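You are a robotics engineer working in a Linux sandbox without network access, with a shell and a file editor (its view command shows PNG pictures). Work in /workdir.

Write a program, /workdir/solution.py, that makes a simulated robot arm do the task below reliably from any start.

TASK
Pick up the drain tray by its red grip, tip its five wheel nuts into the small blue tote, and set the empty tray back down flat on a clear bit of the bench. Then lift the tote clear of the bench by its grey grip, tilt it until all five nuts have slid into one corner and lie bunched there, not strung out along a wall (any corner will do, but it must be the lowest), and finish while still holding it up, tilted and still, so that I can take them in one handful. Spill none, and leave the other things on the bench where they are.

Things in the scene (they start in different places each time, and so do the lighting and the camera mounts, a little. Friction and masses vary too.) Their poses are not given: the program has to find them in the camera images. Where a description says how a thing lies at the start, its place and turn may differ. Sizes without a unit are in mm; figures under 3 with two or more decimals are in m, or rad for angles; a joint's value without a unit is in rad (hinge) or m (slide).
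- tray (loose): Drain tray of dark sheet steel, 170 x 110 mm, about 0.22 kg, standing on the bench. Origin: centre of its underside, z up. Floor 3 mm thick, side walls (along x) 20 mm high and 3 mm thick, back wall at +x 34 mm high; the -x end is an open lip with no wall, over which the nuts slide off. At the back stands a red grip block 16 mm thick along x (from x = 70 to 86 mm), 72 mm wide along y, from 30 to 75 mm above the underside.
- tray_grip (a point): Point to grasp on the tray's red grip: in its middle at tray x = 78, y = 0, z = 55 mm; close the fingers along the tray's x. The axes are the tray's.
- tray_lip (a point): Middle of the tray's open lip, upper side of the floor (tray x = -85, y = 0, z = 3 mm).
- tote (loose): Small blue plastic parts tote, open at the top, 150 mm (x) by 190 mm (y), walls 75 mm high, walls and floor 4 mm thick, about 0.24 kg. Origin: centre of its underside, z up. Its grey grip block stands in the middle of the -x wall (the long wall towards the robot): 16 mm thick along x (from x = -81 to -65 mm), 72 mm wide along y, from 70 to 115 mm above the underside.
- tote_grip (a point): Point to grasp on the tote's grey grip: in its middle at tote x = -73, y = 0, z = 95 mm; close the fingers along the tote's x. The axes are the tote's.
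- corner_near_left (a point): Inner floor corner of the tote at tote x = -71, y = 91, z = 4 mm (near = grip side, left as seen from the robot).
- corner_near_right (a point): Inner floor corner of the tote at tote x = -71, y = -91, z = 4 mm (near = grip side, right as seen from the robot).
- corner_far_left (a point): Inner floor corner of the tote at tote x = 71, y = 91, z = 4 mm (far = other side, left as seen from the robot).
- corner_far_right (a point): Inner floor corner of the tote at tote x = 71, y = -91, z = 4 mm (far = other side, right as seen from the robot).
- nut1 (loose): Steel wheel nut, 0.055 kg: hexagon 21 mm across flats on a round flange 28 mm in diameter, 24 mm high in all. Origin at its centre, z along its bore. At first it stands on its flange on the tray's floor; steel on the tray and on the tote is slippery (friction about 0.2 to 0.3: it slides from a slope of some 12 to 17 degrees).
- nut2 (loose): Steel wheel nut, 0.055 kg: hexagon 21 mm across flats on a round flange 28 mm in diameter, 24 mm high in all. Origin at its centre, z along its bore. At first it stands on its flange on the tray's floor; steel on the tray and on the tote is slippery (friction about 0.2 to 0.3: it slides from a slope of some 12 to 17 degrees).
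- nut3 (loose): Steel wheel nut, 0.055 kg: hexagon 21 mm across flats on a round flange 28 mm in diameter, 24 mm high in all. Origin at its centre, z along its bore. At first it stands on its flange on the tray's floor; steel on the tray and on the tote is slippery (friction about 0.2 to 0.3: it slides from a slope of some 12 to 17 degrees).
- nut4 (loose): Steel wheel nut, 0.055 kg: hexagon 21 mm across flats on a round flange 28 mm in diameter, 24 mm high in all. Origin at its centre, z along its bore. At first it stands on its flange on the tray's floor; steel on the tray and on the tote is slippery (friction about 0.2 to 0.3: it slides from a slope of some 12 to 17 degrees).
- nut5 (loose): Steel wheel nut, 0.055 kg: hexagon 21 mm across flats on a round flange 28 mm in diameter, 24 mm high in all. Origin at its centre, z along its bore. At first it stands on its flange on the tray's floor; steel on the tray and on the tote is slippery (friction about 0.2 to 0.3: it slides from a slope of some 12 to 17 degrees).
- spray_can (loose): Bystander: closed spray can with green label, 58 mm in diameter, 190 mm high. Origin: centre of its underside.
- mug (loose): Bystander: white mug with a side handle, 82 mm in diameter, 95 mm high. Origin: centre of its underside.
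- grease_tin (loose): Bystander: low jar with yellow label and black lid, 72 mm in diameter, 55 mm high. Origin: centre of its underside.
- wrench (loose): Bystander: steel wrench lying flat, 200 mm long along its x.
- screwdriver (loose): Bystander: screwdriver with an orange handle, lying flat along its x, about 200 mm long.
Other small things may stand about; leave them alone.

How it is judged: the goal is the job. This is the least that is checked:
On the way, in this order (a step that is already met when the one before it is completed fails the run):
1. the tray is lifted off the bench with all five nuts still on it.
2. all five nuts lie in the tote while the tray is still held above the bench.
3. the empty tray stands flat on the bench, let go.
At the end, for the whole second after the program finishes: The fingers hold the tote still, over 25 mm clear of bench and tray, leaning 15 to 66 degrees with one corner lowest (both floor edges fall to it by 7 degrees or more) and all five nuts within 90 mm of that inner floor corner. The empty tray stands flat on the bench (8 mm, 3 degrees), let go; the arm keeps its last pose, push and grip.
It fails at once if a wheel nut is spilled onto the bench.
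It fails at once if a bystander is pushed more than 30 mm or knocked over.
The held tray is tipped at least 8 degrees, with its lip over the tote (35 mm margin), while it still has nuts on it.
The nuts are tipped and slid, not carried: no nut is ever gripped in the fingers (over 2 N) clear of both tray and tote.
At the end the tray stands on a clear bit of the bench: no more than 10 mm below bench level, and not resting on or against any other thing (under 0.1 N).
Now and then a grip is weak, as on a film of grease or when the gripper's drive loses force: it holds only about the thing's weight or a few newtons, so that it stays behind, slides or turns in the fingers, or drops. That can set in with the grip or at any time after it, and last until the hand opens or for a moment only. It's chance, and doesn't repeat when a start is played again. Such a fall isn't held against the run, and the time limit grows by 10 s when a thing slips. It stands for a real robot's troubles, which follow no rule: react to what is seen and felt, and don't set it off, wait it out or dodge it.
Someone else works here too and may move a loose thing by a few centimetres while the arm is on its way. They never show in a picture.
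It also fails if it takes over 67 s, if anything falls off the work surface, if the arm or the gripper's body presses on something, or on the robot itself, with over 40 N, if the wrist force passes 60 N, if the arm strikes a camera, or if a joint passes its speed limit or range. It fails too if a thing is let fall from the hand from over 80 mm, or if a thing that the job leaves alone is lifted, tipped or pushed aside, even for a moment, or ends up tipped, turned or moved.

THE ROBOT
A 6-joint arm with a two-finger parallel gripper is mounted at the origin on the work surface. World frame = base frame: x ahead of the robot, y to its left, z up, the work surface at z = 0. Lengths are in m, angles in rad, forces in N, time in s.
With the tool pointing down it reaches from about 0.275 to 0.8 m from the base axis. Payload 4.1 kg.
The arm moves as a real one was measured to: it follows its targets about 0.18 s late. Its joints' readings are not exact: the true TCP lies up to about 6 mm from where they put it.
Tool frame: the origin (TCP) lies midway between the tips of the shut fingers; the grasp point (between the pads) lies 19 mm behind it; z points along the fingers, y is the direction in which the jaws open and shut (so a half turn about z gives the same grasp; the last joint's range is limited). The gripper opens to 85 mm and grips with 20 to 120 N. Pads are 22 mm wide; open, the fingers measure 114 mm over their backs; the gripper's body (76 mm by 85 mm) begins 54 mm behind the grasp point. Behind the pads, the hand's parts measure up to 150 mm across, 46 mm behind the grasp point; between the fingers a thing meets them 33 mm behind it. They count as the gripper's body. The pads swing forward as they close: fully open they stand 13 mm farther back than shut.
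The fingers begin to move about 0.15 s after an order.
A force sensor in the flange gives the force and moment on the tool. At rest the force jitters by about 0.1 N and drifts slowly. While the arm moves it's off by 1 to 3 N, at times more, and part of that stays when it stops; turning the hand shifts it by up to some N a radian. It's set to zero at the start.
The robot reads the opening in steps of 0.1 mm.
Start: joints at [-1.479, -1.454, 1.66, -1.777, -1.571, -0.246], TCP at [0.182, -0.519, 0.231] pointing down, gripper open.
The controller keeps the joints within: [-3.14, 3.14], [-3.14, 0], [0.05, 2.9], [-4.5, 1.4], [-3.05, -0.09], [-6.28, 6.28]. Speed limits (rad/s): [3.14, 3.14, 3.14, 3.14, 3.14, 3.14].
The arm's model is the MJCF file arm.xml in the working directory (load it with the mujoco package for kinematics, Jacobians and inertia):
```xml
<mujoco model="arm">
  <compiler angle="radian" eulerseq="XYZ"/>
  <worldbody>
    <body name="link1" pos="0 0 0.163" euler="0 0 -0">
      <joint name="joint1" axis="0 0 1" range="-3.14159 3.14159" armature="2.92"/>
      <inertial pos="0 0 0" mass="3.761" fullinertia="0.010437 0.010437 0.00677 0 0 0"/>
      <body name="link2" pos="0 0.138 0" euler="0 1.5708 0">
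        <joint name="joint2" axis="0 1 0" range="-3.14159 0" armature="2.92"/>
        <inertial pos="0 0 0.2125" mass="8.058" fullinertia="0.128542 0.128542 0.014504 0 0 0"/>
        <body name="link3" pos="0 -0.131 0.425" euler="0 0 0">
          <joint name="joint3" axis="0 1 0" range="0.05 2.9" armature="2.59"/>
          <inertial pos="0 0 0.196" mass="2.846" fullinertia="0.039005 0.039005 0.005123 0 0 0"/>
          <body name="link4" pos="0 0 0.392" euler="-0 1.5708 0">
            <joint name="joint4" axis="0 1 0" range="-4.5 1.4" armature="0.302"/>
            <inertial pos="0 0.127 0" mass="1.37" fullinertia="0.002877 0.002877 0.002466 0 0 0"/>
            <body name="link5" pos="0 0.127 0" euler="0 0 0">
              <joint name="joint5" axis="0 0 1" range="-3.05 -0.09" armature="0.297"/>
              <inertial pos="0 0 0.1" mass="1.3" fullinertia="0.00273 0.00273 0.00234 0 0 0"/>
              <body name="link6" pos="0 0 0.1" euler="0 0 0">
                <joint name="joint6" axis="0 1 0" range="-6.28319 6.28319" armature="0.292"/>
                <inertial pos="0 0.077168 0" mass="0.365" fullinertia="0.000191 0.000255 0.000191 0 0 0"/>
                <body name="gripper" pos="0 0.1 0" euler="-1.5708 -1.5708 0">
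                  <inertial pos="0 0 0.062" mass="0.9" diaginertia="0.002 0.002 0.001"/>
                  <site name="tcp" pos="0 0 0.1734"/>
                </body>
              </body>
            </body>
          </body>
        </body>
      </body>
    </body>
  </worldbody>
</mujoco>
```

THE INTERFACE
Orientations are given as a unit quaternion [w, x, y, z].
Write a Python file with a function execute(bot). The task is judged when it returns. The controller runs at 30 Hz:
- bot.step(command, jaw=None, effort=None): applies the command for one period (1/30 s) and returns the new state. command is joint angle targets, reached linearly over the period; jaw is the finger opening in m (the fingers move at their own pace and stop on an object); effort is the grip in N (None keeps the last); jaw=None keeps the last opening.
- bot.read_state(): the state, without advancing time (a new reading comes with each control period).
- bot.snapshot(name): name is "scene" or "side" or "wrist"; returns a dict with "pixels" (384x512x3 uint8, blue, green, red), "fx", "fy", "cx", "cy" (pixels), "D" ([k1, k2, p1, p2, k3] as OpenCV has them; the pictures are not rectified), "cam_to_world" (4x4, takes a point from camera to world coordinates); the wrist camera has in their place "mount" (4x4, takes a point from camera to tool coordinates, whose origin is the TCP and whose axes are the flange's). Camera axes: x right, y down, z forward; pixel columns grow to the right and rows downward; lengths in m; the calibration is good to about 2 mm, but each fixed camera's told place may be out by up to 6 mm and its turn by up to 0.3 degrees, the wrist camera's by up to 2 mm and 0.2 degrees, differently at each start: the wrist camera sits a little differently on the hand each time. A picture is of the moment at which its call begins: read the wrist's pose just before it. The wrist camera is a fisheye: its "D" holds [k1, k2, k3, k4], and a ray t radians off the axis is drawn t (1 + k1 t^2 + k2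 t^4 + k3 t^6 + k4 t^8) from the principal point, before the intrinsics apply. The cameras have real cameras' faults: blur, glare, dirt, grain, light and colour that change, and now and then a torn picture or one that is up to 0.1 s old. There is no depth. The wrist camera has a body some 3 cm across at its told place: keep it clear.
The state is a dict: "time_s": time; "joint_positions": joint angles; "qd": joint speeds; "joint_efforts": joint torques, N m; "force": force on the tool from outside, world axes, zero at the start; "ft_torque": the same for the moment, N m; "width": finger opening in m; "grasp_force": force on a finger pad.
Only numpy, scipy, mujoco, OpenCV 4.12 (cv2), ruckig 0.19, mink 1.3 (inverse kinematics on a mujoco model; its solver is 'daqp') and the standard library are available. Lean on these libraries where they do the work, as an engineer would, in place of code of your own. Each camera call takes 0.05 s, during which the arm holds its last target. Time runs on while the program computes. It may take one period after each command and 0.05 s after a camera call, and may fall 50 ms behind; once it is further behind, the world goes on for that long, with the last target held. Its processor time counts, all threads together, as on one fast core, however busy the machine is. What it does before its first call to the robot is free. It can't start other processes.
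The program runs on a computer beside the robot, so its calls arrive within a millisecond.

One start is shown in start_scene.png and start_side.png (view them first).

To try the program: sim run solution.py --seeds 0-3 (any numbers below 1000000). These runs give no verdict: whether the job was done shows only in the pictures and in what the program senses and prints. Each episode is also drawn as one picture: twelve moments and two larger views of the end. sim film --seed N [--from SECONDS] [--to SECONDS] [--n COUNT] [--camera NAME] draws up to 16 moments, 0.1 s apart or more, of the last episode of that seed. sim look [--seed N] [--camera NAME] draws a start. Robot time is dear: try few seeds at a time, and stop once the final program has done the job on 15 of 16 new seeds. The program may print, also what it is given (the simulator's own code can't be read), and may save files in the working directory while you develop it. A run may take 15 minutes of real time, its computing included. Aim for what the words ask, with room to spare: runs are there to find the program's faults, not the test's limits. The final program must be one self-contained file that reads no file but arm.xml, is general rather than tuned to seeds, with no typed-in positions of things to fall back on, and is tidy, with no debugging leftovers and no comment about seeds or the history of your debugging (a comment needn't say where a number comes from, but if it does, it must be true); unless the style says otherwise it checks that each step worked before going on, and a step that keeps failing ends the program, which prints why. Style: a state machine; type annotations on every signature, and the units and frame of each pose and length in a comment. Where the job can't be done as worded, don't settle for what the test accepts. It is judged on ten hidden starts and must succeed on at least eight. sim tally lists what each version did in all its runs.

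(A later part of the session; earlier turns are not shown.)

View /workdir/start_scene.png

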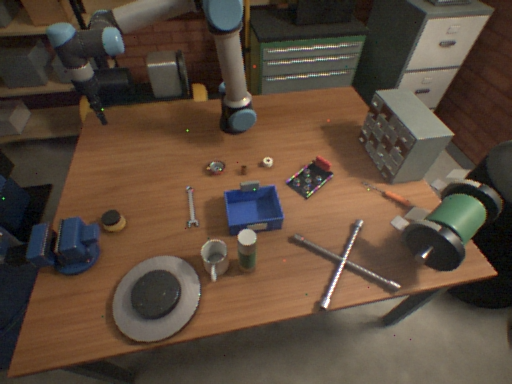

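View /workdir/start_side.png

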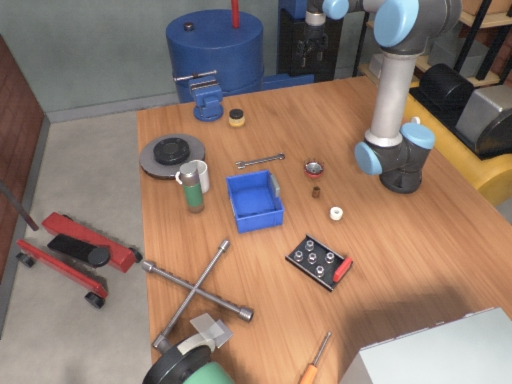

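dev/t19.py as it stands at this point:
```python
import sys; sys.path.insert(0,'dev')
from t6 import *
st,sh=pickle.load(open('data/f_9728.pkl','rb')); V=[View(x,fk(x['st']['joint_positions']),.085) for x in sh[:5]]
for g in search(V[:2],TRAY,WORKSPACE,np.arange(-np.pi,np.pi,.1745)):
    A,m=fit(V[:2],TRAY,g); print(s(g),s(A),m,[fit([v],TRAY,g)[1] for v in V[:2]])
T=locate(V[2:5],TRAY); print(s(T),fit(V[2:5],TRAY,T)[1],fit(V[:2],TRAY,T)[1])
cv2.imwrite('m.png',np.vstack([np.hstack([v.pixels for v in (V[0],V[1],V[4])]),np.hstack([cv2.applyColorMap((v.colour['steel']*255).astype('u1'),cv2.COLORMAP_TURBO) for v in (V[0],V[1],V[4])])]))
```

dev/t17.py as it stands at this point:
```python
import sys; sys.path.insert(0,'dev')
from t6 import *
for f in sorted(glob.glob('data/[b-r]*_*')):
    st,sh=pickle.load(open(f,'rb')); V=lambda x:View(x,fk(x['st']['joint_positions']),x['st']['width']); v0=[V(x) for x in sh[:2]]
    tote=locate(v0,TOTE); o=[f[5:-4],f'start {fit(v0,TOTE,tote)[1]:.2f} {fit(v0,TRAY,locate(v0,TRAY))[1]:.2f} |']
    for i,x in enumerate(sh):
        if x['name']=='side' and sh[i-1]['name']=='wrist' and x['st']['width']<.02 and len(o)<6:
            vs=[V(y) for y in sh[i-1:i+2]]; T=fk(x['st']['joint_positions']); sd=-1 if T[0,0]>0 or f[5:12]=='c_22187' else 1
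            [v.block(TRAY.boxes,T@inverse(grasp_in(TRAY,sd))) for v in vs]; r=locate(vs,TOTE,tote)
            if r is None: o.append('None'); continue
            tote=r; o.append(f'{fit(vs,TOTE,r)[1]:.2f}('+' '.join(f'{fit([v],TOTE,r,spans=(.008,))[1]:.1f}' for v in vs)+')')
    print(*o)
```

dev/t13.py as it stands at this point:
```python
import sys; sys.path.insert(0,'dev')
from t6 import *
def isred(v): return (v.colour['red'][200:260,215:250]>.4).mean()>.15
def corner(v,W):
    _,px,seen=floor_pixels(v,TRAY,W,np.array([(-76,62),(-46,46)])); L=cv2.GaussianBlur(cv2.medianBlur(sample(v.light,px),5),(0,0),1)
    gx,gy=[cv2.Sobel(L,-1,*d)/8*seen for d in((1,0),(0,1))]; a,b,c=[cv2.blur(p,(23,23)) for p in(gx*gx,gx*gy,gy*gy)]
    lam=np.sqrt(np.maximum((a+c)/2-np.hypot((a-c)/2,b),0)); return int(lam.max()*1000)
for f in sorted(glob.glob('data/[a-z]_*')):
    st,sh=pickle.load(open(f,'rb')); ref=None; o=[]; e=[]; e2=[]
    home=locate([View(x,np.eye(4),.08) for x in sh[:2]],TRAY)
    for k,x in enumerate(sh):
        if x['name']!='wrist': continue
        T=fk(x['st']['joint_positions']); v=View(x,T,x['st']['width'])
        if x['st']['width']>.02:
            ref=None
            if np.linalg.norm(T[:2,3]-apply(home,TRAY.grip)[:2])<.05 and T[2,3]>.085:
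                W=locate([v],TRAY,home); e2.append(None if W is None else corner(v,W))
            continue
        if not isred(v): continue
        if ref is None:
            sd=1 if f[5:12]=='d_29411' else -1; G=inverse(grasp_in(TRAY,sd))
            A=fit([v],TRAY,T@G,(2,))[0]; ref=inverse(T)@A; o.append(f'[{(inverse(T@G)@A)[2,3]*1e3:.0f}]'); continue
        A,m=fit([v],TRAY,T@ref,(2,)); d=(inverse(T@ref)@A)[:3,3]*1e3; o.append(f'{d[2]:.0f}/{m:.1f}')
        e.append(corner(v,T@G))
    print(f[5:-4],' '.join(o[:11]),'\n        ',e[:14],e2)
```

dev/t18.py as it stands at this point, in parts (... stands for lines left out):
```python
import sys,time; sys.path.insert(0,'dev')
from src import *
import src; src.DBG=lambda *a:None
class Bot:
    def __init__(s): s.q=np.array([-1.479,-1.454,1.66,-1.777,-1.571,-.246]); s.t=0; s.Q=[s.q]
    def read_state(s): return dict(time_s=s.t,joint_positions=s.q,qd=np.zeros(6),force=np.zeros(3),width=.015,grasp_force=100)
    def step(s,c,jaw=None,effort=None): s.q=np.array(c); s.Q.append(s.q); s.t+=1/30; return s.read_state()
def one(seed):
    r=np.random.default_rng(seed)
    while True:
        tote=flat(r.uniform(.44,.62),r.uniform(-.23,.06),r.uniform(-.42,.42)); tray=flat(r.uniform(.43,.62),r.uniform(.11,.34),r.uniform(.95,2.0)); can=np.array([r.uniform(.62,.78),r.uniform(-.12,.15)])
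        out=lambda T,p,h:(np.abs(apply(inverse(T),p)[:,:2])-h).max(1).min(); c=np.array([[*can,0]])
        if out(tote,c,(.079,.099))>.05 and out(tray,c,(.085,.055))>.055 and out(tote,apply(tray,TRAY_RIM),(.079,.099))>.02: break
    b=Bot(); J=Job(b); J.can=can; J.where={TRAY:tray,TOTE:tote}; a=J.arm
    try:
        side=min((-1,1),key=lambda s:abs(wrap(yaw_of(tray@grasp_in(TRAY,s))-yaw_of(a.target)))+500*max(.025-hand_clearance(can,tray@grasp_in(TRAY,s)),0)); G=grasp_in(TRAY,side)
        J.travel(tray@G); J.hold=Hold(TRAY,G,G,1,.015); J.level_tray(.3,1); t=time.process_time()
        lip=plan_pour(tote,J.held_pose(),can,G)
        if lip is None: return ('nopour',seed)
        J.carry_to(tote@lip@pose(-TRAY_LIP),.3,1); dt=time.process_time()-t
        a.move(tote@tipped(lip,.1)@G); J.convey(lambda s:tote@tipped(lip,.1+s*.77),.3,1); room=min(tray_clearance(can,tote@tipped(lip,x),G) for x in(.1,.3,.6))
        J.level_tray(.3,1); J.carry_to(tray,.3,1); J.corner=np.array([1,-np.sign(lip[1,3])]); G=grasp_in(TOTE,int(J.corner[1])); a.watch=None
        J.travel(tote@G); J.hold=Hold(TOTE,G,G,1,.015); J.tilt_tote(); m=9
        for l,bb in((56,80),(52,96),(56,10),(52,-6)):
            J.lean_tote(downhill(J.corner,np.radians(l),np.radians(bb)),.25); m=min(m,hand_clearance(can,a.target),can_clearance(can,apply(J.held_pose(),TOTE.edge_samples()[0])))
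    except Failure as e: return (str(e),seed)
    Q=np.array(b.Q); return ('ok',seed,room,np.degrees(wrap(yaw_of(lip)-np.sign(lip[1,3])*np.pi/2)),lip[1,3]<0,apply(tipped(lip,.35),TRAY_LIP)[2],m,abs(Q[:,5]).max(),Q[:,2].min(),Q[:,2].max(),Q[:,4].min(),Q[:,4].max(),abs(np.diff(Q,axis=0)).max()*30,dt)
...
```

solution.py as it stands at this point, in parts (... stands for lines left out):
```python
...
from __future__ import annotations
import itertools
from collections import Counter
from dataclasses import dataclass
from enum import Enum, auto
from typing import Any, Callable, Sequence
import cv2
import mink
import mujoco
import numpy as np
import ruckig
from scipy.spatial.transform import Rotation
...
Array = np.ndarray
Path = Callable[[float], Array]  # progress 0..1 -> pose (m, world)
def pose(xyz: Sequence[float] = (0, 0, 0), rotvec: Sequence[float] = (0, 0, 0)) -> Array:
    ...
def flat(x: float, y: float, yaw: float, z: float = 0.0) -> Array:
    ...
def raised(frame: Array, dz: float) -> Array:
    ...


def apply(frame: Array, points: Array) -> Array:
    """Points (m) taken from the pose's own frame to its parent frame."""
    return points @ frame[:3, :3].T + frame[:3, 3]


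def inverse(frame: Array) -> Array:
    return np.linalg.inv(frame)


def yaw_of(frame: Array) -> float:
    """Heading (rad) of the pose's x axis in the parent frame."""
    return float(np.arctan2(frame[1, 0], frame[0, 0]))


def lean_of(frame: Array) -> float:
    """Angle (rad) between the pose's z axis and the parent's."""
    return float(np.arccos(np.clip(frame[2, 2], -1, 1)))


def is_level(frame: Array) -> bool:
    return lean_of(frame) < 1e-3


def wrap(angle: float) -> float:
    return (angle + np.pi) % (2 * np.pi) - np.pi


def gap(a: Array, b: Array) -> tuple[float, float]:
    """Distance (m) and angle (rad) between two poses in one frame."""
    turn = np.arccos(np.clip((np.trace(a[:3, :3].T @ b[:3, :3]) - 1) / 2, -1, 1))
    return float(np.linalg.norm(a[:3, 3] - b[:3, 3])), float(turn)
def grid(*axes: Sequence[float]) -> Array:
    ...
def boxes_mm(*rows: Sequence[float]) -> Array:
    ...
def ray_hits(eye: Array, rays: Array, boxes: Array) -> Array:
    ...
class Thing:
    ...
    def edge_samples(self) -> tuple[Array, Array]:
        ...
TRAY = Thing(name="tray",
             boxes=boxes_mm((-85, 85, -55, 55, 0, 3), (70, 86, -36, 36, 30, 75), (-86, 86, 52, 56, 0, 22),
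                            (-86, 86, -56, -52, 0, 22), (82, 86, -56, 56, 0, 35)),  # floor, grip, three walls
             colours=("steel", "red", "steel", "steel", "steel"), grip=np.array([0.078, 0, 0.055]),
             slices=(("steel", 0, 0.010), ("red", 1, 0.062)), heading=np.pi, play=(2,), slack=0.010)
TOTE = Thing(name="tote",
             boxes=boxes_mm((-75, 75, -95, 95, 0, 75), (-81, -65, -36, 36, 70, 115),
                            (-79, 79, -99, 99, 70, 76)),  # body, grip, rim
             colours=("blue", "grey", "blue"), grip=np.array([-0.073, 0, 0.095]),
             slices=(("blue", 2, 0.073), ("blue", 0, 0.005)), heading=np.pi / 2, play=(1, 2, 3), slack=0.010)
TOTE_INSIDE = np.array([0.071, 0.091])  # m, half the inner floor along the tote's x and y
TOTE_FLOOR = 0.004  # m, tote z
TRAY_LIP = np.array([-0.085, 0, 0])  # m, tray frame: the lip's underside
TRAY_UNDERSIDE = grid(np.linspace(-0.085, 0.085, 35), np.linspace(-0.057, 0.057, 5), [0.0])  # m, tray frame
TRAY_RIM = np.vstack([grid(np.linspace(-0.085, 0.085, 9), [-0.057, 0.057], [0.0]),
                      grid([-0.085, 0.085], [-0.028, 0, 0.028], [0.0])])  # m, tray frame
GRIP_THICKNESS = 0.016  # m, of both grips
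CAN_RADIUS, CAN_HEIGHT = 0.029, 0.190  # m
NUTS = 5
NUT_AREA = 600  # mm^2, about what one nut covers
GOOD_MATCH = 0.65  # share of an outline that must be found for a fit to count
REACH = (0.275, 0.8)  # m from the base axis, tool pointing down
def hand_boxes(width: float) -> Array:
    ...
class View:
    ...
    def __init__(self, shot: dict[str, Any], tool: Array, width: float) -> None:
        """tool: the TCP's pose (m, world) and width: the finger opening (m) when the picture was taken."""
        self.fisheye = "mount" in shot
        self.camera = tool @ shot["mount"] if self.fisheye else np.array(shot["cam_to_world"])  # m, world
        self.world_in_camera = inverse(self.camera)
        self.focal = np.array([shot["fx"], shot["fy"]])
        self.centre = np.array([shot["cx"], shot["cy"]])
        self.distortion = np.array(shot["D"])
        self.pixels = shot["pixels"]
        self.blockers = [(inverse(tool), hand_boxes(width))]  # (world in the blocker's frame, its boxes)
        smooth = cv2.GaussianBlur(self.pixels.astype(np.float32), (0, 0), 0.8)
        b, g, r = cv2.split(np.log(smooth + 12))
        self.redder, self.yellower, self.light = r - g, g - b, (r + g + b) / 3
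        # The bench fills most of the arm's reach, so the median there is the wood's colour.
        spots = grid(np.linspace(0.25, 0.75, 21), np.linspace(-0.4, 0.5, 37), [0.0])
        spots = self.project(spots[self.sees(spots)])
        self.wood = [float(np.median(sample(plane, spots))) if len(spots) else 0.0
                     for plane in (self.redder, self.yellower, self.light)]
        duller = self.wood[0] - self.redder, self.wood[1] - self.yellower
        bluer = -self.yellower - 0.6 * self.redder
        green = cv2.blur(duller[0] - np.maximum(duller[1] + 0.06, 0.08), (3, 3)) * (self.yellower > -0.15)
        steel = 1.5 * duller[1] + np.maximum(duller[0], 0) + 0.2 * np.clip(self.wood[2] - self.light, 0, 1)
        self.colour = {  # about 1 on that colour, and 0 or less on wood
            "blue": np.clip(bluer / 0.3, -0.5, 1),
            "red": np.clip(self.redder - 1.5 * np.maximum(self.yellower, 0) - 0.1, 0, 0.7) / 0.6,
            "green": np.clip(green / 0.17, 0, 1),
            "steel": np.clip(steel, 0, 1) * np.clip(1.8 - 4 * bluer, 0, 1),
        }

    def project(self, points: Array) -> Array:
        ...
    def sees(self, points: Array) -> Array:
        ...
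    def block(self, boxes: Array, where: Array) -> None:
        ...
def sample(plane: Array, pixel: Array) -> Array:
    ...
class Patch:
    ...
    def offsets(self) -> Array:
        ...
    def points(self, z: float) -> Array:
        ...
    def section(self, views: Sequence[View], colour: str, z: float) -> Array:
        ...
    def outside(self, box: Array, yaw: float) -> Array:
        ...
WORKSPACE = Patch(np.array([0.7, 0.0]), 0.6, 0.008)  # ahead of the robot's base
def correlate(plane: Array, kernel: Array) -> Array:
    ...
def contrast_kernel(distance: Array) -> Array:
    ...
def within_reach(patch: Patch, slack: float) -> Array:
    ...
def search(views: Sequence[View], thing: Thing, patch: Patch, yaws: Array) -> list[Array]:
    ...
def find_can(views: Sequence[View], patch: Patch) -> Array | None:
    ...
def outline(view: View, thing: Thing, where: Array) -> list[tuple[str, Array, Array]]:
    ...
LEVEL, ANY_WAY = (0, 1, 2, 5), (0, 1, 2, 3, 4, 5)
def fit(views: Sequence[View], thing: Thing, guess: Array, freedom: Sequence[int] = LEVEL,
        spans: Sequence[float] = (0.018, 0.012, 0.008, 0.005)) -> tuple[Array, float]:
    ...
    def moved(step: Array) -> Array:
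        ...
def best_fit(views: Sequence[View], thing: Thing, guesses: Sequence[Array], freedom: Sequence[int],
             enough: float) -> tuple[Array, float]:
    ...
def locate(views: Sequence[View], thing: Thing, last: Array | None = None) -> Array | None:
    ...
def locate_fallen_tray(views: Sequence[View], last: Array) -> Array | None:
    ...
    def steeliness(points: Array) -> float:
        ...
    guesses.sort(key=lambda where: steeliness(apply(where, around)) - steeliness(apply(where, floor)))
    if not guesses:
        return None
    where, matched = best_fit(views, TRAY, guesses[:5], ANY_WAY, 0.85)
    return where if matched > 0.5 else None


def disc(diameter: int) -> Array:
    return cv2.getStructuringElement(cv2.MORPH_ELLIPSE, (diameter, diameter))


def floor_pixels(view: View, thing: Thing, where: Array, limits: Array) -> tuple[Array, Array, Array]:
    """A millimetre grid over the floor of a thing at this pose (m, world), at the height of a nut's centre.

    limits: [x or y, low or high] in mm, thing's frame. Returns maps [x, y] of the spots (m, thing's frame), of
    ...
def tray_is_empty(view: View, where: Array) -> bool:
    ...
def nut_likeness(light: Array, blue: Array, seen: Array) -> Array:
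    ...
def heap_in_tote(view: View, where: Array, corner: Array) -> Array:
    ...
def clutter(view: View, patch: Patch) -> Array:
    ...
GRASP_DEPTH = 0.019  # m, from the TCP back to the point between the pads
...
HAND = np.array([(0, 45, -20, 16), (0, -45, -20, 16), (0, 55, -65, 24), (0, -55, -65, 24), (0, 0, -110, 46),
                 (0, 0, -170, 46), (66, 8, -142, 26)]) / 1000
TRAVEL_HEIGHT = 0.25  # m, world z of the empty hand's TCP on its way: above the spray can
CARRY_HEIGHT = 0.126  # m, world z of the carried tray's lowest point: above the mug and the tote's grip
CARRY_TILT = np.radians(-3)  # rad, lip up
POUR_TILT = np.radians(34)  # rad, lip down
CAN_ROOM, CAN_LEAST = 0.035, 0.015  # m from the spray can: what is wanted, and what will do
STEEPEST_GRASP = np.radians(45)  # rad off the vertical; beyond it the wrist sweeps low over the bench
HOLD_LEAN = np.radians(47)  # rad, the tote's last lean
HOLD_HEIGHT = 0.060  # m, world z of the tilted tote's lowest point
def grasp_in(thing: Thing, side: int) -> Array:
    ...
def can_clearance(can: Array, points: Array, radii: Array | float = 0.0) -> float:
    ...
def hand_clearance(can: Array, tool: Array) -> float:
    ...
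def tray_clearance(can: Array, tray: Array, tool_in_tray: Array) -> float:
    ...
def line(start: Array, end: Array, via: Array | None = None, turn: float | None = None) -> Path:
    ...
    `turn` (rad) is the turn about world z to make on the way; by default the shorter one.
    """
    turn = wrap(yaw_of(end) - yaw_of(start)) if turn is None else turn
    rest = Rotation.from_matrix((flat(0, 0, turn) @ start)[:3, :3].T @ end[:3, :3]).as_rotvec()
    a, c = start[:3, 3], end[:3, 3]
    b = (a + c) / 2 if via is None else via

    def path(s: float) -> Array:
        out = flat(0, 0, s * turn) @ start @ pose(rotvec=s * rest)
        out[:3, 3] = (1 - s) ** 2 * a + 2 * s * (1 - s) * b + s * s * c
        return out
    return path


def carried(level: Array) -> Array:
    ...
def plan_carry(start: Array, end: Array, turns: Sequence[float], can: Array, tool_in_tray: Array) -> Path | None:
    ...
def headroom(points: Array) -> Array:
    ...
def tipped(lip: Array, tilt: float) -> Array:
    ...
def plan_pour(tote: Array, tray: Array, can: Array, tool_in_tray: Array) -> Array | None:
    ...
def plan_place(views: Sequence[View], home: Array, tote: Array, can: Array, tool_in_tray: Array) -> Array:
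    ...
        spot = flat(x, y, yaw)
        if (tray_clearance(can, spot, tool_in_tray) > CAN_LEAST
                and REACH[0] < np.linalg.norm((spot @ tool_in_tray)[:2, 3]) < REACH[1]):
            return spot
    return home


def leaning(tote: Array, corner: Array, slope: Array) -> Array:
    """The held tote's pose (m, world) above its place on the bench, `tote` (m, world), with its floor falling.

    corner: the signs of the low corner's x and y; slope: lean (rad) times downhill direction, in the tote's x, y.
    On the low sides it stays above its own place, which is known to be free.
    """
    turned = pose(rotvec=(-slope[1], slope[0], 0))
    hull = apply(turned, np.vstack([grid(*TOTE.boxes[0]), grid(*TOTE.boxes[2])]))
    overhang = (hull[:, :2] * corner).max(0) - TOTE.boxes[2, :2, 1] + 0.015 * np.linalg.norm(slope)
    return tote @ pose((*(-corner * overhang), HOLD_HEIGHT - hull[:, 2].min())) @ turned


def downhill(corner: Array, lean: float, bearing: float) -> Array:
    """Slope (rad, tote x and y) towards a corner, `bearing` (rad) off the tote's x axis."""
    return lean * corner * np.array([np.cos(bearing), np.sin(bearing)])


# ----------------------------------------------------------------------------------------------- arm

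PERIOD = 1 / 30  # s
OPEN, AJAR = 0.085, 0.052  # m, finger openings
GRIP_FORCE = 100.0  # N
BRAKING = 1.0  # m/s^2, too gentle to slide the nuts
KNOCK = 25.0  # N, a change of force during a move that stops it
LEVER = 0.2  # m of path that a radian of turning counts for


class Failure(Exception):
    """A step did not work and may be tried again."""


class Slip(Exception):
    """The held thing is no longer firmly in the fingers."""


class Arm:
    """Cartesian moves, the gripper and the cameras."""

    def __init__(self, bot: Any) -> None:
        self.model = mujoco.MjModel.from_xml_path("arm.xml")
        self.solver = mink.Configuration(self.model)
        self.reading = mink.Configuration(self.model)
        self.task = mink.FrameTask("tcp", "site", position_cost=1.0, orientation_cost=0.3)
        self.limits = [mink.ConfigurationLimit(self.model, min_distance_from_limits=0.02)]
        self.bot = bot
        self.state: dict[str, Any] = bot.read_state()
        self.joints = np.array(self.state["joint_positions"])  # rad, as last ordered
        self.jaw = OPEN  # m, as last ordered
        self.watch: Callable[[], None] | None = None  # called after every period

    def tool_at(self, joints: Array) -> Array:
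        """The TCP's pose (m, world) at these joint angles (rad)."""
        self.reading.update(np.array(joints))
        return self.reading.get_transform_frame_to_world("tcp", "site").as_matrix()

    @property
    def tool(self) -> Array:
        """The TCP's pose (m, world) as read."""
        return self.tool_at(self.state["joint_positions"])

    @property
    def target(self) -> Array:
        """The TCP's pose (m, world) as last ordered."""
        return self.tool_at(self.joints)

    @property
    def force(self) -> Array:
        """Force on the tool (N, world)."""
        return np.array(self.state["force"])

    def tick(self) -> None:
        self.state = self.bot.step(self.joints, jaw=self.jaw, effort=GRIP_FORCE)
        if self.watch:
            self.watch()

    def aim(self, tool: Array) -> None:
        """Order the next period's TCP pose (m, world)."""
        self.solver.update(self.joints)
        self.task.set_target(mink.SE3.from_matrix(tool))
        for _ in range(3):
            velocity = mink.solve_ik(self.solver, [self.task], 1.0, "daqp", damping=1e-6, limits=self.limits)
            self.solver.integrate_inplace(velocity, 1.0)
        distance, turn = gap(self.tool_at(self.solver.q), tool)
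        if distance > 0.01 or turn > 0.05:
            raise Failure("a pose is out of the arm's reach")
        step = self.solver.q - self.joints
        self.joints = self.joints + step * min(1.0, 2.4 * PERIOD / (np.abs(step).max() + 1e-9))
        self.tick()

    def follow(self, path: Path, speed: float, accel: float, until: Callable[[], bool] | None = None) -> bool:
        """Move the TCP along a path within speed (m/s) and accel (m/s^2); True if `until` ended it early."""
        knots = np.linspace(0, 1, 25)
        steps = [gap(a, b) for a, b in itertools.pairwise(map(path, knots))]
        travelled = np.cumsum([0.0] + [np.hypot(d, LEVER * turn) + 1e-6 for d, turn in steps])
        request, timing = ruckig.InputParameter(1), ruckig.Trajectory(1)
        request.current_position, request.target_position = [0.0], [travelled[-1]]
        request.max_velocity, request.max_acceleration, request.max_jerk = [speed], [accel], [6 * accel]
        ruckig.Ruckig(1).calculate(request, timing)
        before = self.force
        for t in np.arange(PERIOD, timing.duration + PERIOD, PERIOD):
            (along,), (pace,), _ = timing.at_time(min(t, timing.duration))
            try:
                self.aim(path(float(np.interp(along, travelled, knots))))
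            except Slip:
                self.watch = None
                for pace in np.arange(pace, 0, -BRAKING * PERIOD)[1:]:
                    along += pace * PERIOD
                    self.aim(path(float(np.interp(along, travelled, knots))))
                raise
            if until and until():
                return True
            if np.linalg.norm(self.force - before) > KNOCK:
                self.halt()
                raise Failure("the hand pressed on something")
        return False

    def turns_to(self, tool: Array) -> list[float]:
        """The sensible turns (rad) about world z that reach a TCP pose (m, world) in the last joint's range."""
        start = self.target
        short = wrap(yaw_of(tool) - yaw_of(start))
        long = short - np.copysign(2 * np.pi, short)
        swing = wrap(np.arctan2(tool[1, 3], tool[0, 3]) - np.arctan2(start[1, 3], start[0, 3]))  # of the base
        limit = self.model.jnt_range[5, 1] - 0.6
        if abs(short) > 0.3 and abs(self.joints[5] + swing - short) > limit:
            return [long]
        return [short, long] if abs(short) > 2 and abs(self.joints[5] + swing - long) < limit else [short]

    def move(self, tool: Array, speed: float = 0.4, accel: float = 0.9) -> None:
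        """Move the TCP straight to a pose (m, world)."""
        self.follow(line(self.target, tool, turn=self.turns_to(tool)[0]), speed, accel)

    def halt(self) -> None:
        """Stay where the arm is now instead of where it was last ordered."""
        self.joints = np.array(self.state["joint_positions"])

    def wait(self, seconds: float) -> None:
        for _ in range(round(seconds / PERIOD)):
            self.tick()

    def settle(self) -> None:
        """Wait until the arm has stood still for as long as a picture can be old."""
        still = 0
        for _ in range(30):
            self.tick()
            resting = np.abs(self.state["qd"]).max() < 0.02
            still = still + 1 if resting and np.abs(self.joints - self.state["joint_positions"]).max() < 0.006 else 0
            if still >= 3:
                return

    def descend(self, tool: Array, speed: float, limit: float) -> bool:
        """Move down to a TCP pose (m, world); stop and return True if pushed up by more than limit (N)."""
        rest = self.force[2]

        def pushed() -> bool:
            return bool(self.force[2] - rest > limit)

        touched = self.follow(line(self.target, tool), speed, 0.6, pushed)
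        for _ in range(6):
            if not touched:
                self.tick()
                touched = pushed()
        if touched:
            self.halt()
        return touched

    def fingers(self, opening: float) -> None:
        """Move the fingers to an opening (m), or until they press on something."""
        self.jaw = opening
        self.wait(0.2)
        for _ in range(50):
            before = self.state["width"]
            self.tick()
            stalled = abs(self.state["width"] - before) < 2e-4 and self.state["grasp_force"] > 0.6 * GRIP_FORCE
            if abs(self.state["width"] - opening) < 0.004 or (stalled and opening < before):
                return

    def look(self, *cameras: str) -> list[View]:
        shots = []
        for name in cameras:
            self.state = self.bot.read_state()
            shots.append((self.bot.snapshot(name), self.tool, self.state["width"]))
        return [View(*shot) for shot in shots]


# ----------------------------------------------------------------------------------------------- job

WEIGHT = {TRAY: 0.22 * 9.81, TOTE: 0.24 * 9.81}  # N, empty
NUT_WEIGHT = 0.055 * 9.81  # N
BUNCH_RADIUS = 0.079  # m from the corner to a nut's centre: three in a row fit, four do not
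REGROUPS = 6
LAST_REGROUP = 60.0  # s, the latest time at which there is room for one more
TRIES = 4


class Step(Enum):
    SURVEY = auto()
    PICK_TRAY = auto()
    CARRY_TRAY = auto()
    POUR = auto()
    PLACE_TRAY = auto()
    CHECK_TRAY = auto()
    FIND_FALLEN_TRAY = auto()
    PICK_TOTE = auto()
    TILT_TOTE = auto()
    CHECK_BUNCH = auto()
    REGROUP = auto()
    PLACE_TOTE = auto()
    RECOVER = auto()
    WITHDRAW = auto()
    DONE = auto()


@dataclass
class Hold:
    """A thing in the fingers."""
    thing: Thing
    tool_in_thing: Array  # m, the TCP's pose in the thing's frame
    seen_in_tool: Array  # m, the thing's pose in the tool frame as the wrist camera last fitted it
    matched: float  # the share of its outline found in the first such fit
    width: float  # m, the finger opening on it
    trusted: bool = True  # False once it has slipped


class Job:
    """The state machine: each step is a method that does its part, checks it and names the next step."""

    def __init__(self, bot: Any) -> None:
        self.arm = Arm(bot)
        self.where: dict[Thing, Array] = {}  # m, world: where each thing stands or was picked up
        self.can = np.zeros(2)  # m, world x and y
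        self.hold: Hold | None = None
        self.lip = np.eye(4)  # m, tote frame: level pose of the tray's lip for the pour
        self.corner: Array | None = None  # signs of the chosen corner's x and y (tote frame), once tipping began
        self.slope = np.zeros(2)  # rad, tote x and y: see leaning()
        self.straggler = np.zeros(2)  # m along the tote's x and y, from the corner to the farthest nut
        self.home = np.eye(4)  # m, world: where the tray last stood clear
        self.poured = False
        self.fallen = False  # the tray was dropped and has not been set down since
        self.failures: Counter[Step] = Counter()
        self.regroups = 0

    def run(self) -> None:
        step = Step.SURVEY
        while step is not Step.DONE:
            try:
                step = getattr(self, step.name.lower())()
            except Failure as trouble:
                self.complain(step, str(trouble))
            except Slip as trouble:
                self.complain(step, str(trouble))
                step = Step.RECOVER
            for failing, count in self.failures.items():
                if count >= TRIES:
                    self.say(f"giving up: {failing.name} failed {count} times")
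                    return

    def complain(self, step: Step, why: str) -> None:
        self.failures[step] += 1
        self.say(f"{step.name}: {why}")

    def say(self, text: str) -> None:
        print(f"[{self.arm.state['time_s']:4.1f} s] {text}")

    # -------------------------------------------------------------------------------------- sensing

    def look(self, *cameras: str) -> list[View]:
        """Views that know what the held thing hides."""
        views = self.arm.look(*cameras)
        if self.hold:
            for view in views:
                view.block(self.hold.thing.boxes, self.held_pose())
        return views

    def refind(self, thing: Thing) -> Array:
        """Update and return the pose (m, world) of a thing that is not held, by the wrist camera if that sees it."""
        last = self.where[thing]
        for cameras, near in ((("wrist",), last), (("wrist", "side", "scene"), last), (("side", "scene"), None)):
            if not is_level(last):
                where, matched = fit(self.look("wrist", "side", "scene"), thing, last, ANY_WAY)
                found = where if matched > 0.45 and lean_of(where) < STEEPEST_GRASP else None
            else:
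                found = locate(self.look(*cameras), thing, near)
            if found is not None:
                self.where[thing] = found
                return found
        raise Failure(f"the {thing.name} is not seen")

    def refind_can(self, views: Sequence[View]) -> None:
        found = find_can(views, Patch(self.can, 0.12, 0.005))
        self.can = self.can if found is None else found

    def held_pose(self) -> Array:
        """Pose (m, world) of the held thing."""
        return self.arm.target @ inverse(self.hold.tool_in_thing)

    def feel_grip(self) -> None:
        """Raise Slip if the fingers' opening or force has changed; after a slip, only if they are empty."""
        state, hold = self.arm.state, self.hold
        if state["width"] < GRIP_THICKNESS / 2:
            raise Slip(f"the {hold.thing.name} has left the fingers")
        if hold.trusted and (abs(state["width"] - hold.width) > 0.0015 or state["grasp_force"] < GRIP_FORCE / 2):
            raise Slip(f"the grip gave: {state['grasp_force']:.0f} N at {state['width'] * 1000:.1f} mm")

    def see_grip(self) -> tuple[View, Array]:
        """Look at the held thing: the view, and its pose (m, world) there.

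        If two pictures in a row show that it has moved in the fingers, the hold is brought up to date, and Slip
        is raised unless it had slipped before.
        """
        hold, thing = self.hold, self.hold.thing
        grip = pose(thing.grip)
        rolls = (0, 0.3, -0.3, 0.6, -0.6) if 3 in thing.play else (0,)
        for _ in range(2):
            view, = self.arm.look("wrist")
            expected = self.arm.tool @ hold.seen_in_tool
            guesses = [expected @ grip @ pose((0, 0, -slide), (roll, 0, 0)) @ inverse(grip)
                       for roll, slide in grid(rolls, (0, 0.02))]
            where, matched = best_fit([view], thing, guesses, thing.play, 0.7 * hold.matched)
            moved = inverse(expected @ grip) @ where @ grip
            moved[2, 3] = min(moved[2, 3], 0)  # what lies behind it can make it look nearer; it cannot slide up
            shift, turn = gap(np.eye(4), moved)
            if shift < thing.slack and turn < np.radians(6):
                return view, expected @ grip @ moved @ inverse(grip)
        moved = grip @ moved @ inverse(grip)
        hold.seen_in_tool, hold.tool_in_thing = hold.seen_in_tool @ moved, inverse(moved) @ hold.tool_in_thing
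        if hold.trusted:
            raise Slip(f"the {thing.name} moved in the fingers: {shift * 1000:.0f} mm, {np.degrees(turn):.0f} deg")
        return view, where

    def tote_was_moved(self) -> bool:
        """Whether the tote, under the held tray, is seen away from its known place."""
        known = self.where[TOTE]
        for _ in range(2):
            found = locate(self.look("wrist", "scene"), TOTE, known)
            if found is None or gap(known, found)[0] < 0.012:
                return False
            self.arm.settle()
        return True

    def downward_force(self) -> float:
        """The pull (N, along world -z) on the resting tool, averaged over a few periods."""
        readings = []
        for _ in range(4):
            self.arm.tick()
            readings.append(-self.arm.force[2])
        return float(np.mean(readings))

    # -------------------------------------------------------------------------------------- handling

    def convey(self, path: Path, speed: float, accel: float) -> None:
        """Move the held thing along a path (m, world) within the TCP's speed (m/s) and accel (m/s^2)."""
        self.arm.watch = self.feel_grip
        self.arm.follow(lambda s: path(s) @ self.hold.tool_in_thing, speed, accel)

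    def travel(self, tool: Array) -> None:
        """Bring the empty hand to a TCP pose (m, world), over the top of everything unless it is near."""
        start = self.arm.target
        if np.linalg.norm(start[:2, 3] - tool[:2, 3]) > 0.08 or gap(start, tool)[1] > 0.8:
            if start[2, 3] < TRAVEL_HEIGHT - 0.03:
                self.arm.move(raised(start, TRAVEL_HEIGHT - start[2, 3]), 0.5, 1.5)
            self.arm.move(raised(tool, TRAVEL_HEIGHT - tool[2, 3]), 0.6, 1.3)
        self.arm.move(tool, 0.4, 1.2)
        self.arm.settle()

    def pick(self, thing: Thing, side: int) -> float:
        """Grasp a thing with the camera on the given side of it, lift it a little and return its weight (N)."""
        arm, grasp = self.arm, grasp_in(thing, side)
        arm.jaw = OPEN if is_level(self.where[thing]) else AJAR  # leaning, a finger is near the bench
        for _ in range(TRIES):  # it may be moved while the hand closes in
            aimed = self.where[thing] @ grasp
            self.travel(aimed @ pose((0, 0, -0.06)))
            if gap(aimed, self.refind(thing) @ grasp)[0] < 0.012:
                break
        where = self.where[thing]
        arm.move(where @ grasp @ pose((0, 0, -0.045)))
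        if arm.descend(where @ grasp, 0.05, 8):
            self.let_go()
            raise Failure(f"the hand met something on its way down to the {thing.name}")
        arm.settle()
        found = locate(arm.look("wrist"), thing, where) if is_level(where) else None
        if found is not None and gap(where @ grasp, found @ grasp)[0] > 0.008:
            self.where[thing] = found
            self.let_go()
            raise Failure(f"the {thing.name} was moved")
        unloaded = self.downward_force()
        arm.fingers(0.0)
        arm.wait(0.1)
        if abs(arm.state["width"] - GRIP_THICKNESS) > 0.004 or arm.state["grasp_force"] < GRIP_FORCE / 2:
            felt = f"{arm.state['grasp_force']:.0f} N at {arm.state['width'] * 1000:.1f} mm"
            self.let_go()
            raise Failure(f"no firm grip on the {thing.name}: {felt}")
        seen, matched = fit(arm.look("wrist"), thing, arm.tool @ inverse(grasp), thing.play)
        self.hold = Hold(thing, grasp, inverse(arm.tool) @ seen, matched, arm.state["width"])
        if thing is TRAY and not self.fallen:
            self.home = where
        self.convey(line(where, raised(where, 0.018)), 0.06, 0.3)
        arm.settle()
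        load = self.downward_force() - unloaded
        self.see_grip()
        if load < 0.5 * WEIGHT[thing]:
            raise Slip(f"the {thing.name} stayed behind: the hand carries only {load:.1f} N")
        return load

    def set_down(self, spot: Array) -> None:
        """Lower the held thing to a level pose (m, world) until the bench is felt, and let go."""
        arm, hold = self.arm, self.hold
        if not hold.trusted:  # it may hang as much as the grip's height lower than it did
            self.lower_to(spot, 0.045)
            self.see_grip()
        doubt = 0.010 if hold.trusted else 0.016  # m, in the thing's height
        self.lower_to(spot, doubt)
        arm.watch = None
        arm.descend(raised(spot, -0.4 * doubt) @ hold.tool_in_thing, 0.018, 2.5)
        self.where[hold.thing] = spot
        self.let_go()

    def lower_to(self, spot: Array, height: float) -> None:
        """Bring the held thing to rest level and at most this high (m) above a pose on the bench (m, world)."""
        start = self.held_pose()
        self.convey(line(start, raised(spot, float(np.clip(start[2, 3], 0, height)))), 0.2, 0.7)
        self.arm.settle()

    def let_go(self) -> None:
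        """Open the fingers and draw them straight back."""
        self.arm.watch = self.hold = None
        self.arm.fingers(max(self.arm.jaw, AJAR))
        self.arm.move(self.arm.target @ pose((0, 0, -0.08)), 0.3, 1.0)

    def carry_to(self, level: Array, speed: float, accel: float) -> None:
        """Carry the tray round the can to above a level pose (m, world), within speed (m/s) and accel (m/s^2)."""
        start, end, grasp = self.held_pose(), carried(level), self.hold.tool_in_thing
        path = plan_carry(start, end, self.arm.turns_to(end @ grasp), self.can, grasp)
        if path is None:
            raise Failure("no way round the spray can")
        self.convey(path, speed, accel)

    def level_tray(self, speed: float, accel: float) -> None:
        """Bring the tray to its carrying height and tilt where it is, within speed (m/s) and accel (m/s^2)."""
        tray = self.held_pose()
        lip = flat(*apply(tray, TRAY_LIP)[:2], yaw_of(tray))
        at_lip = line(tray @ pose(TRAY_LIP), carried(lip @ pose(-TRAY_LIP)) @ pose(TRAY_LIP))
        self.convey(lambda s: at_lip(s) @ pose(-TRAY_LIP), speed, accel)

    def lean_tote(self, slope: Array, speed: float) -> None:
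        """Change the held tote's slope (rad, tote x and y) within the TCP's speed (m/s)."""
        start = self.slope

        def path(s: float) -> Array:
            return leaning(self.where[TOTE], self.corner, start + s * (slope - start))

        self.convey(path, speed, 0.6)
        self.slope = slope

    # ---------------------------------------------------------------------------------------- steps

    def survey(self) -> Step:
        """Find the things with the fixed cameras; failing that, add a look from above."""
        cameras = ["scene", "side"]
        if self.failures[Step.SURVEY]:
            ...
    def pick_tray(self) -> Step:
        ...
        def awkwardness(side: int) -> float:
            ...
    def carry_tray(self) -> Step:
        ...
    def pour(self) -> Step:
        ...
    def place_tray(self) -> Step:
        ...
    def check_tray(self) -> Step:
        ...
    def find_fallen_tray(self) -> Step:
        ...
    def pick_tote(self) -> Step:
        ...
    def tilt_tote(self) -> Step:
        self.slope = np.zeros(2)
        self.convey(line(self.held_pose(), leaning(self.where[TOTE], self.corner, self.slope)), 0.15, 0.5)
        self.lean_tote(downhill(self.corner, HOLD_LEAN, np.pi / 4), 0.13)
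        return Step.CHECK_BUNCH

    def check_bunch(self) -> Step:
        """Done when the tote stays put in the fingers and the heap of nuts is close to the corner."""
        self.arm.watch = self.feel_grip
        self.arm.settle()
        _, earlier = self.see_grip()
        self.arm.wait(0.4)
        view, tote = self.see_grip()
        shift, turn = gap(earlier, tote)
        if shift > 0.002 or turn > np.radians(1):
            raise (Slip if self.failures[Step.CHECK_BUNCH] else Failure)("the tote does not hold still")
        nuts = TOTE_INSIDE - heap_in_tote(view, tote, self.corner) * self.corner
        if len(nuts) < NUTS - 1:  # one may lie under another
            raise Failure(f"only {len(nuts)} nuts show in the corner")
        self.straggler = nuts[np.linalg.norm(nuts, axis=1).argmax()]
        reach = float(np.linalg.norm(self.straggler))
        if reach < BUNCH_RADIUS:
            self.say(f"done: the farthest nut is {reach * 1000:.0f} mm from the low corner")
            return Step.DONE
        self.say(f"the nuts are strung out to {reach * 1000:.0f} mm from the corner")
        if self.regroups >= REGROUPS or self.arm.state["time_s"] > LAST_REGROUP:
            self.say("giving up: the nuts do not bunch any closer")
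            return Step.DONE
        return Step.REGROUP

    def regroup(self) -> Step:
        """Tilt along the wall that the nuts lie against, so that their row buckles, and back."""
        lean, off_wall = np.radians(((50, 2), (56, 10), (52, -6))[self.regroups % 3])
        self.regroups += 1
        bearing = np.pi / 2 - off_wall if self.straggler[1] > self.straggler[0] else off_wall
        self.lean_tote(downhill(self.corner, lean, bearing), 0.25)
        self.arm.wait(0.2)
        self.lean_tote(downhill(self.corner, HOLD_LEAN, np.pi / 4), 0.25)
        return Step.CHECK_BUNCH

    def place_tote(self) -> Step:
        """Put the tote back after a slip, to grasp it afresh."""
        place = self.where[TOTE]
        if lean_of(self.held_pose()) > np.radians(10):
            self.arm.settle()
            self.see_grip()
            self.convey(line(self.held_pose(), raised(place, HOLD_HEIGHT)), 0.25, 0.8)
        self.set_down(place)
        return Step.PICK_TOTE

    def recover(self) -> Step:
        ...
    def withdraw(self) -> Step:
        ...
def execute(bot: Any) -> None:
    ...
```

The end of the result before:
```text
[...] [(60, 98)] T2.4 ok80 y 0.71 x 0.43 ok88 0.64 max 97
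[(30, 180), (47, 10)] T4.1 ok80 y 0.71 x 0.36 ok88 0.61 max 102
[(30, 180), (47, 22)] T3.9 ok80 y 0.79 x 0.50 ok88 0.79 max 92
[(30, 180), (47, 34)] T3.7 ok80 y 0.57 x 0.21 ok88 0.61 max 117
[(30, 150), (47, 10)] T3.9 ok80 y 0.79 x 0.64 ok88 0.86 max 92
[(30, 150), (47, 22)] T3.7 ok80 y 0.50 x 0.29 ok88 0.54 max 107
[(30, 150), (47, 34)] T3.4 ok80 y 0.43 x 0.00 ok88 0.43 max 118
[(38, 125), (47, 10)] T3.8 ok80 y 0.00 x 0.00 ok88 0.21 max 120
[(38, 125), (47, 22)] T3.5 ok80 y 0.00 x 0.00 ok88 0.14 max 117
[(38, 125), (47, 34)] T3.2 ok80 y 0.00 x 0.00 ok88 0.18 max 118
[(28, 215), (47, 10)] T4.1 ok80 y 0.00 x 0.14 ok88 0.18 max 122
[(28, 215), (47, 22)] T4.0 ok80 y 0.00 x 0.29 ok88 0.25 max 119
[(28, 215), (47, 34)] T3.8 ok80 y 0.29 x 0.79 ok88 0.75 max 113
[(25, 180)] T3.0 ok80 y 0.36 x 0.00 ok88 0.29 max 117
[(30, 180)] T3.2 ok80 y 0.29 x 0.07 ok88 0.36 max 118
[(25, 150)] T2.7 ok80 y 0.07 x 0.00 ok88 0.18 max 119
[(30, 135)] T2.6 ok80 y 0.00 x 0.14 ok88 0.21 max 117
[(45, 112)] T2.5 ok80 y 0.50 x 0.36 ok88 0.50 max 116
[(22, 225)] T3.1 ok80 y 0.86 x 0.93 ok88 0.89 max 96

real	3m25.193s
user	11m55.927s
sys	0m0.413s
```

```bash
cd /workdir/dev; time python bunch3.py 30 "[[(l,b)] for l in (19,23,28) for b in (210,225,240)]+[[(30,150),(47,10)],[(60,98)],[(23,225),(47,35)]]"
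```

```text
30 30
[(19, 210)] T3.0 ok80 y 0.83 x 0.80 ok88 0.90 max 112
[(19, 225)] T3.0 ok80 y 0.90 x 0.70 ok88 0.90 max 95
[(19, 240)] T3.0 ok80 y 0.40 x 0.43 ok88 0.58 max 116
[(23, 210)] T3.1 ok80 y 0.87 x 0.50 ok88 0.82 max 100
[(23, 225)] T3.1 ok80 y 0.83 x 0.83 ok88 0.90 max 97
[(23, 240)] T3.1 ok80 y 0.50 x 0.50 ok88 0.73 max 99
[(28, 210)] T3.3 ok80 y 0.77 x 0.63 ok88 0.80 max 116
[(28, 225)] T3.3 ok80 y 0.83 x 0.97 ok88 0.97 max 91
[(28, 240)] T3.3 ok80 y 0.63 x 0.80 ok88 0.88 max 110
[(30, 150), (47, 10)] T3.9 ok80 y 0.80 x 0.63 ok88 0.87 max 95
[(60, 98)] T2.4 ok80 y 0.50 x 0.37 ok88 0.52 max 111
[(23, 225), (47, 35)] T3.6 ok80 y 0.30 x 0.80 ok88 0.73 max 108

real	3m18.501s
user	11m1.674s
sys	0m0.595s
```

```bash
cd /workdir; python - <<'E'
s=open('dev/src.py').read()
def rep(a,b):
    global s
    assert s.count(a)>=1,a
    s=s.replace(a,b)
def between(a,b,new):
    global s
    i=s.index(a); j=s.index(b,i); s=s[:i]+new+s[j:]
rep('''        self.colour = {  # about''','''        steel *= np.clip(0.55 / max(1.5 * self.wood[1] + self.wood[0], 0.1), 1, 2.5)  # washed-out pictures
        self.colour = {  # about''')
rep("TOTE_FLOOR = 0.004  # m, tote z\n","")
between('def leaning(','# ----------------------------------------------------------------------------------------------- arm','''def leaning(tote: Array, corner: Array, lean: float) -> Array:
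    """The held tote's pose (m, world) above its place on the bench, `tote` (m, world).

    Its floor falls by lean (rad) towards the corner with the given signs of x and y; if negative, away from it.
    On that corner's sides it stays above its own place, which is known to be free.
    """
    turned = pose(rotvec=lean * np.array([-corner[1], corner[0], 0]) / np.sqrt(2))
    hull = apply(turned, np.vstack([grid(*TOTE.boxes[0]), grid(*TOTE.boxes[2])]))
    overhang = (hull[:, :2] * corner).max(0) - TOTE.boxes[2, :2, 1] + 0.015 * abs(lean)
    # The wrist leans outwards with it, so a far tote is drawn in to spare the arm its full stretch.
    overhang[0] += np.clip(np.linalg.norm(tote[:2, 3]) - 0.53, 0, 0.08) * max(lean, 0) / HOLD_LEAN
    return tote @ pose((*(-corner * overhang), HOLD_HEIGHT - hull[:, 2].min())) @ turned


''')
between('    def lean_tote','    # ---------------------------------------------------------------------------------------- steps','''    def lean_tote(self, lean: float, speed: float, accel: float) -> None:
        """Change the held tote's lean (rad) within the TCP's speed (m/s) and accel (m/s^2)."""
        start = self.lean
        self.convey(lambda s: leaning(self.where[TOTE], self.corner, start + s * (lean - start)), speed, accel)
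        self.lean = lean

''')
between("        self.slope = np.zeros(2)  # rad","        self.home =","        self.lean = 0.0  # rad, of the held tote towards that corner\n")
between("        self.slope = np.zeros(2)","        return Step.CHECK_BUNCH",'''        self.lean = 0.0
        self.convey(line(self.held_pose(), leaning(self.where[TOTE], self.corner, self.lean)), 0.15, 0.5)
        self.lean_tote(HOLD_LEAN, 0.13, 0.6)
''')
between("        nuts = TOTE_INSIDE - heap","    def place_tote",'''        nuts = heap_in_tote(view, tote, self.corner)
        if len(nuts) < NUTS - 1:  # one may lie under another
            raise Failure(f"only {len(nuts)} nuts show in the corner")
        reach = float(np.linalg.norm(nuts - self.corner * TOTE_INSIDE, axis=1).max())
        if reach < BUNCH_RADIUS:
            self.say(f"done: the farthest nut is {reach * 1000:.0f} mm from the low corner")
            return Step.DONE
        self.say(f"the nuts are strung out to {reach * 1000:.0f} mm from the corner")
        if self.regroups >= len(SCATTER_LEANS) or self.arm.state["time_s"] > LAST_REGROUP:
            self.say("giving up: no more tries are left to bunch them")
            return Step.DONE
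        return Step.REGROUP

    def regroup(self) -> Step:
        """Lean the other way for a moment, so that the row of nuts breaks up, and slide them in again."""
        self.lean_tote(-SCATTER_LEANS[self.regroups], 0.28, 0.8)
        self.regroups += 1
        self.lean_tote(HOLD_LEAN, 0.28, 0.8)
        return Step.CHECK_BUNCH

''')
rep("REGROUPS = 6\n","SCATTER_LEANS = np.radians([27, 23, 29, 21, 25])  # rad, one for each try at breaking up a row of nuts\n")
rep('''def inverse(frame: Array) -> Array:
''','''def inverse(frame: Array) -> Array:
    """The parent frame's pose (m) in the pose's own frame."""
''')
rep('''def is_level(frame: Array) -> bool:
''','''def is_level(frame: Array) -> bool:
    """Whether the pose's z axis is the parent's."""
''')
rep('''def wrap(angle: float) -> float:
''','''def wrap(angle: float) -> float:
    """The same angle (rad) between -pi and pi."""
''')
rep('''def disc(diameter: int) -> Array:
''','''def disc(diameter: int) -> Array:
    """Round kernel of this diameter (cells)."""
''')
rep('''    def path(s: float) -> Array:
        out = flat''','''    def path(s: float) -> Array:
        """Pose (m, world) at progress s."""
        out = flat''')
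rep('''    return flat(*level[:2, 3], yaw_of(level), CARRY_HEIGHT) @ pose((0.085, 0, 0), (0, -CARRY_TILT, 0)) \\
        @ pose((-0.085, 0, 0))''','''    about_back_edge = pose(-TRAY_LIP, (0, -CARRY_TILT, 0)) @ pose(TRAY_LIP)
    return flat(*level[:2, 3], yaw_of(level), CARRY_HEIGHT) @ about_back_edge''')
open('dev/src.py','w').write(s)
t=open('dev/t18.py').read().replace("for l,bb in((56,80),(52,96),(56,10),(52,-6)):","for l in(-29,20,47):").replace("J.lean_tote(downhill(J.corner,np.radians(l),np.radians(bb)),.25)","J.lean_tote(np.radians(l),.28,.8)")
open('dev/t18.py','w').write(t)
E
python -m pyflakes dev/src.py | grep -v DBG; OMP_NUM_THREADS=1 python dev/t18.py; python dev/t19.py; python dev/t17.py | cut -c1-28 | xargs; sed -i "s/\[a-z\]_\*/[a-f]_*/" dev/t13.py; python dev/t13.py | grep -v "^ " | cut -c1-110
```

```text
dev/src.py:1167:29: undefined name 'S'
dev/src.py:1167:43: undefined name 'S'
dev/src.py:1208:33: undefined name 'S'
dev/src.py:1208:53: undefined name 'S'
dev/src.py:1224:25: undefined name 'S'
dev/src.py:1237:27: undefined name 'S'
dev/src.py:1237:39: undefined name 'S'
[]
room skew flip lipz toteroom q6 q3min q3max q5min q5max speed dt
[[  0.03  -40.      0.      0.077   0.03    0.937   0.536   2.065  -2.44   -1.227   1.572   0.061]
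 [  0.038   0.      0.      0.077   0.04    0.966   0.998   2.17   -2.044  -1.148   1.692   0.075]
 [  0.09    0.      0.      0.077   0.114   1.206   1.266   2.397  -1.762  -0.922   1.889   0.104]
 [  0.189  10.      0.      0.085   0.227   3.184   1.489   2.578  -1.623  -0.725   2.4     0.162]
 [  0.297  20.      1.      0.089   0.298   3.917   1.557   2.631  -1.623  -0.702   2.4     0.576]]
0.023333333333333334 0.006666666666666667
(492.0,176.0,0.0|99.9,0.0) (484.6,176.8,2.9|101.8,0.0) 0.8641618497109826 [0.9466666666666667, 0.8102564102564103]
(476.0,184.0,0.0|60.0,0.0) (477.2,179.2,5.7|66.3,0.0) 0.47435897435897434 [0.7466666666666667, 0.4226190476190476]
(484.0,176.0,0.0|-80.0,0.0) (480.7,177.6,1.4|-77.0,0.0) 0.6463768115942029 [0.7283236994219653, 0.7039106145251397]
(499.3,179.0,0.0|102.5,0.0) 0.9215686274509803 0.8521739130434782
b_13152 start 0.83 0.90 | 0. b_13153 start 1.00 0.85 | 0. b_13154 start 0.95 0.89 | 0. b_13156 start 0.99 0.86 | 0. c_22184 start 0.90 0.91 | 0. c_22186 start 0.99 0.95 | c_22187 start 0.93 0.80 | 0. c_22189 start 1.00 0.88 | 1. d_2870 start 0.99 0.86 | d_2932 start 1.00 0.95 | 1.0 d_29409 start 0.99 0.95 | 1. d_29410 start 0.96 0.91 | 0. d_29411 start 0.98 0.88 | 0. d_29413 start 1.00 0.95 | 1. d_4204 start 0.95 0.81 | 0.9 d_7810 start 0.97 0.93 | 0.9 e_16006 start 0.99 0.95 | 1. e_16008 start 0.98 0.88 | 0. e_16009 start 0.99 0.86 | 0. e_16011 start 0.96 0.85 | 0. f_9727 start 0.90 0.95 | 0.9 f_9728 start 1.00 0.87 | 1.0 f_9729 start 0.99 0.91 | 0.9 f_9731 start 1.00 0.97 | 1.0 i1_27624 start 0.96 0.91 | 0 i2_29706 start 0.95 0.81 | 0 i3_814 start 1.00 0.95 | 1.0 i4_817 start 1.00 0.95 | 1.0 i5_811 start 1.00 0.88 | 1.0
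a_9375 [3] -0/0.5 2/0.5 1/0.5 1/0.5 0/0.6 3/0.4 
a_9376 [3] -0/0.7 -1/0.5 -0/0.7 -0/0.7 1/0.6 1/0.7 
b_13152 [3] -0/0.9 -1/0.9 -1/0.9 1/0.7 1/0.8 1/0.8 2/0.8 2/0.8 
b_13153 [4] -1/0.9 -1/0.9 -1/0.9 -1/0.9 -1/0.9 -4/0.9 -0/0.9 -0/0.9 
b_13154 [1] -0/0.8 -1/0.8 -1/0.9 1/0.8 1/0.8 -0/0.9 4/0.7 3/0.7 
b_13156 [2] [2] -0/0.8 -0/0.8 -0/0.8 1/0.7 1/0.7 -2/0.8 2/0.8 2/0.8 
c_22184 [-1] -0/0.8 -1/0.8 -1/0.8 0/0.8 0/0.8 -1/0.8 -7/0.7 2/0.8 2/0.8 
c_22186  
c_22187 [1] -0/0.9 -1/0.8 -1/0.8 0/0.7 0/0.7 1/0.4 1/0.7 1/0.7 
c_22189 [2] -0/0.9 -1/0.9 -1/0.9 -3/0.8 -3/0.8 -3/0.9 -2/0.8 -2/0.8 
d_2870 [5] -0/0.9 0/0.8 0/0.8 0/0.9 0/0.9 [5] -0/0.9 0/0.8 0/0.8 0/0.9 
d_2932 [1] -0/0.9 -1/0.9 -1/0.9 -1/0.7 -1/0.7 -2/0.6 2/0.8 1/0.8 
d_29409 [3] -1/0.9 21/0.5 20/0.5 -0/0.9 -1/0.9 [3] -1/0.9 3/0.9 3/0.9 -1/0.9 
d_29410 [3] -0/0.9 -0/0.9 -0/0.9 -0/0.8 -0/0.8 1/0.8 -1/0.6 1/0.8 1/0.8 
d_29411 [3] -1/0.9 -0/0.8 -0/0.8 -1/0.9 -1/0.9 -3/0.9 -5/0.8 -4/0.8 -3/0.9 -5/0.8 
d_29413 [-5] 0/0.3 -2/0.3 -1/0.3 0/0.3 0/0.3 -2/0.3 0/0.3 0/0.3 
d_4204 [2] -1/0.9 -1/0.7 -1/0.7 -0/0.7 -0/0.7 -2/0.8 0/0.7 0/0.7 
d_7810 [3] -4/0.8 -4/0.8 [3] -0/0.8 -1/0.9 -1/0.9 -6/0.6 -6/0.6 1/0.8 -1/0.7 
e_16006 [3] -0/0.9 20/0.6 20/0.6 1/0.7 1/0.7 -0/0.7 -0/0.7 -0/0.8 -0/0.8 -0/0.7 
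e_16008 [-3] 0/0.3 8/0.3 8/0.3 0/0.3 0/0.3 0/0.3 0/0.3 -1/0.3 -3/0.3 0/0.3 
e_16009 [5] -0/0.9 0/0.8 0/0.8 -0/0.8 -0/0.8 -1/0.8 -1/0.8 -1/0.8 -1/0.8 -1/0.8 
e_16011 [3] -0/0.9 -0/0.9 -0/0.9 -0/0.8 -0/0.8 -0/0.8 -0/0.8 -1/0.8 -1/0.8 -1/0.8 
f_9727 [-2] -0/0.2 -10/0.3 -12/0.3 -4/0.4 -2/0.3 -0/0.3 -0/0.3 7/0.4 10/0.4 27/0.4 
f_9728 [5] -1/0.7 [5] -1/0.7 -1/0.8 -1/0.8 1/0.6 1/0.6 -1/0.7 -1/0.7 -1/0.7 
f_9729 [4] -0/0.9 [4] -0/0.9 -1/0.8 -1/0.8 -1/0.9 -0/0.9 -1/0.9 -1/0.9 -1/0.8 
f_9731 [2] -0/0.8 -0/0.8 -0/0.8 -0/0.7 -0/0.8 -1/0.7 -1/0.7 -2/0.8 -2/0.7 -2/0.8
```

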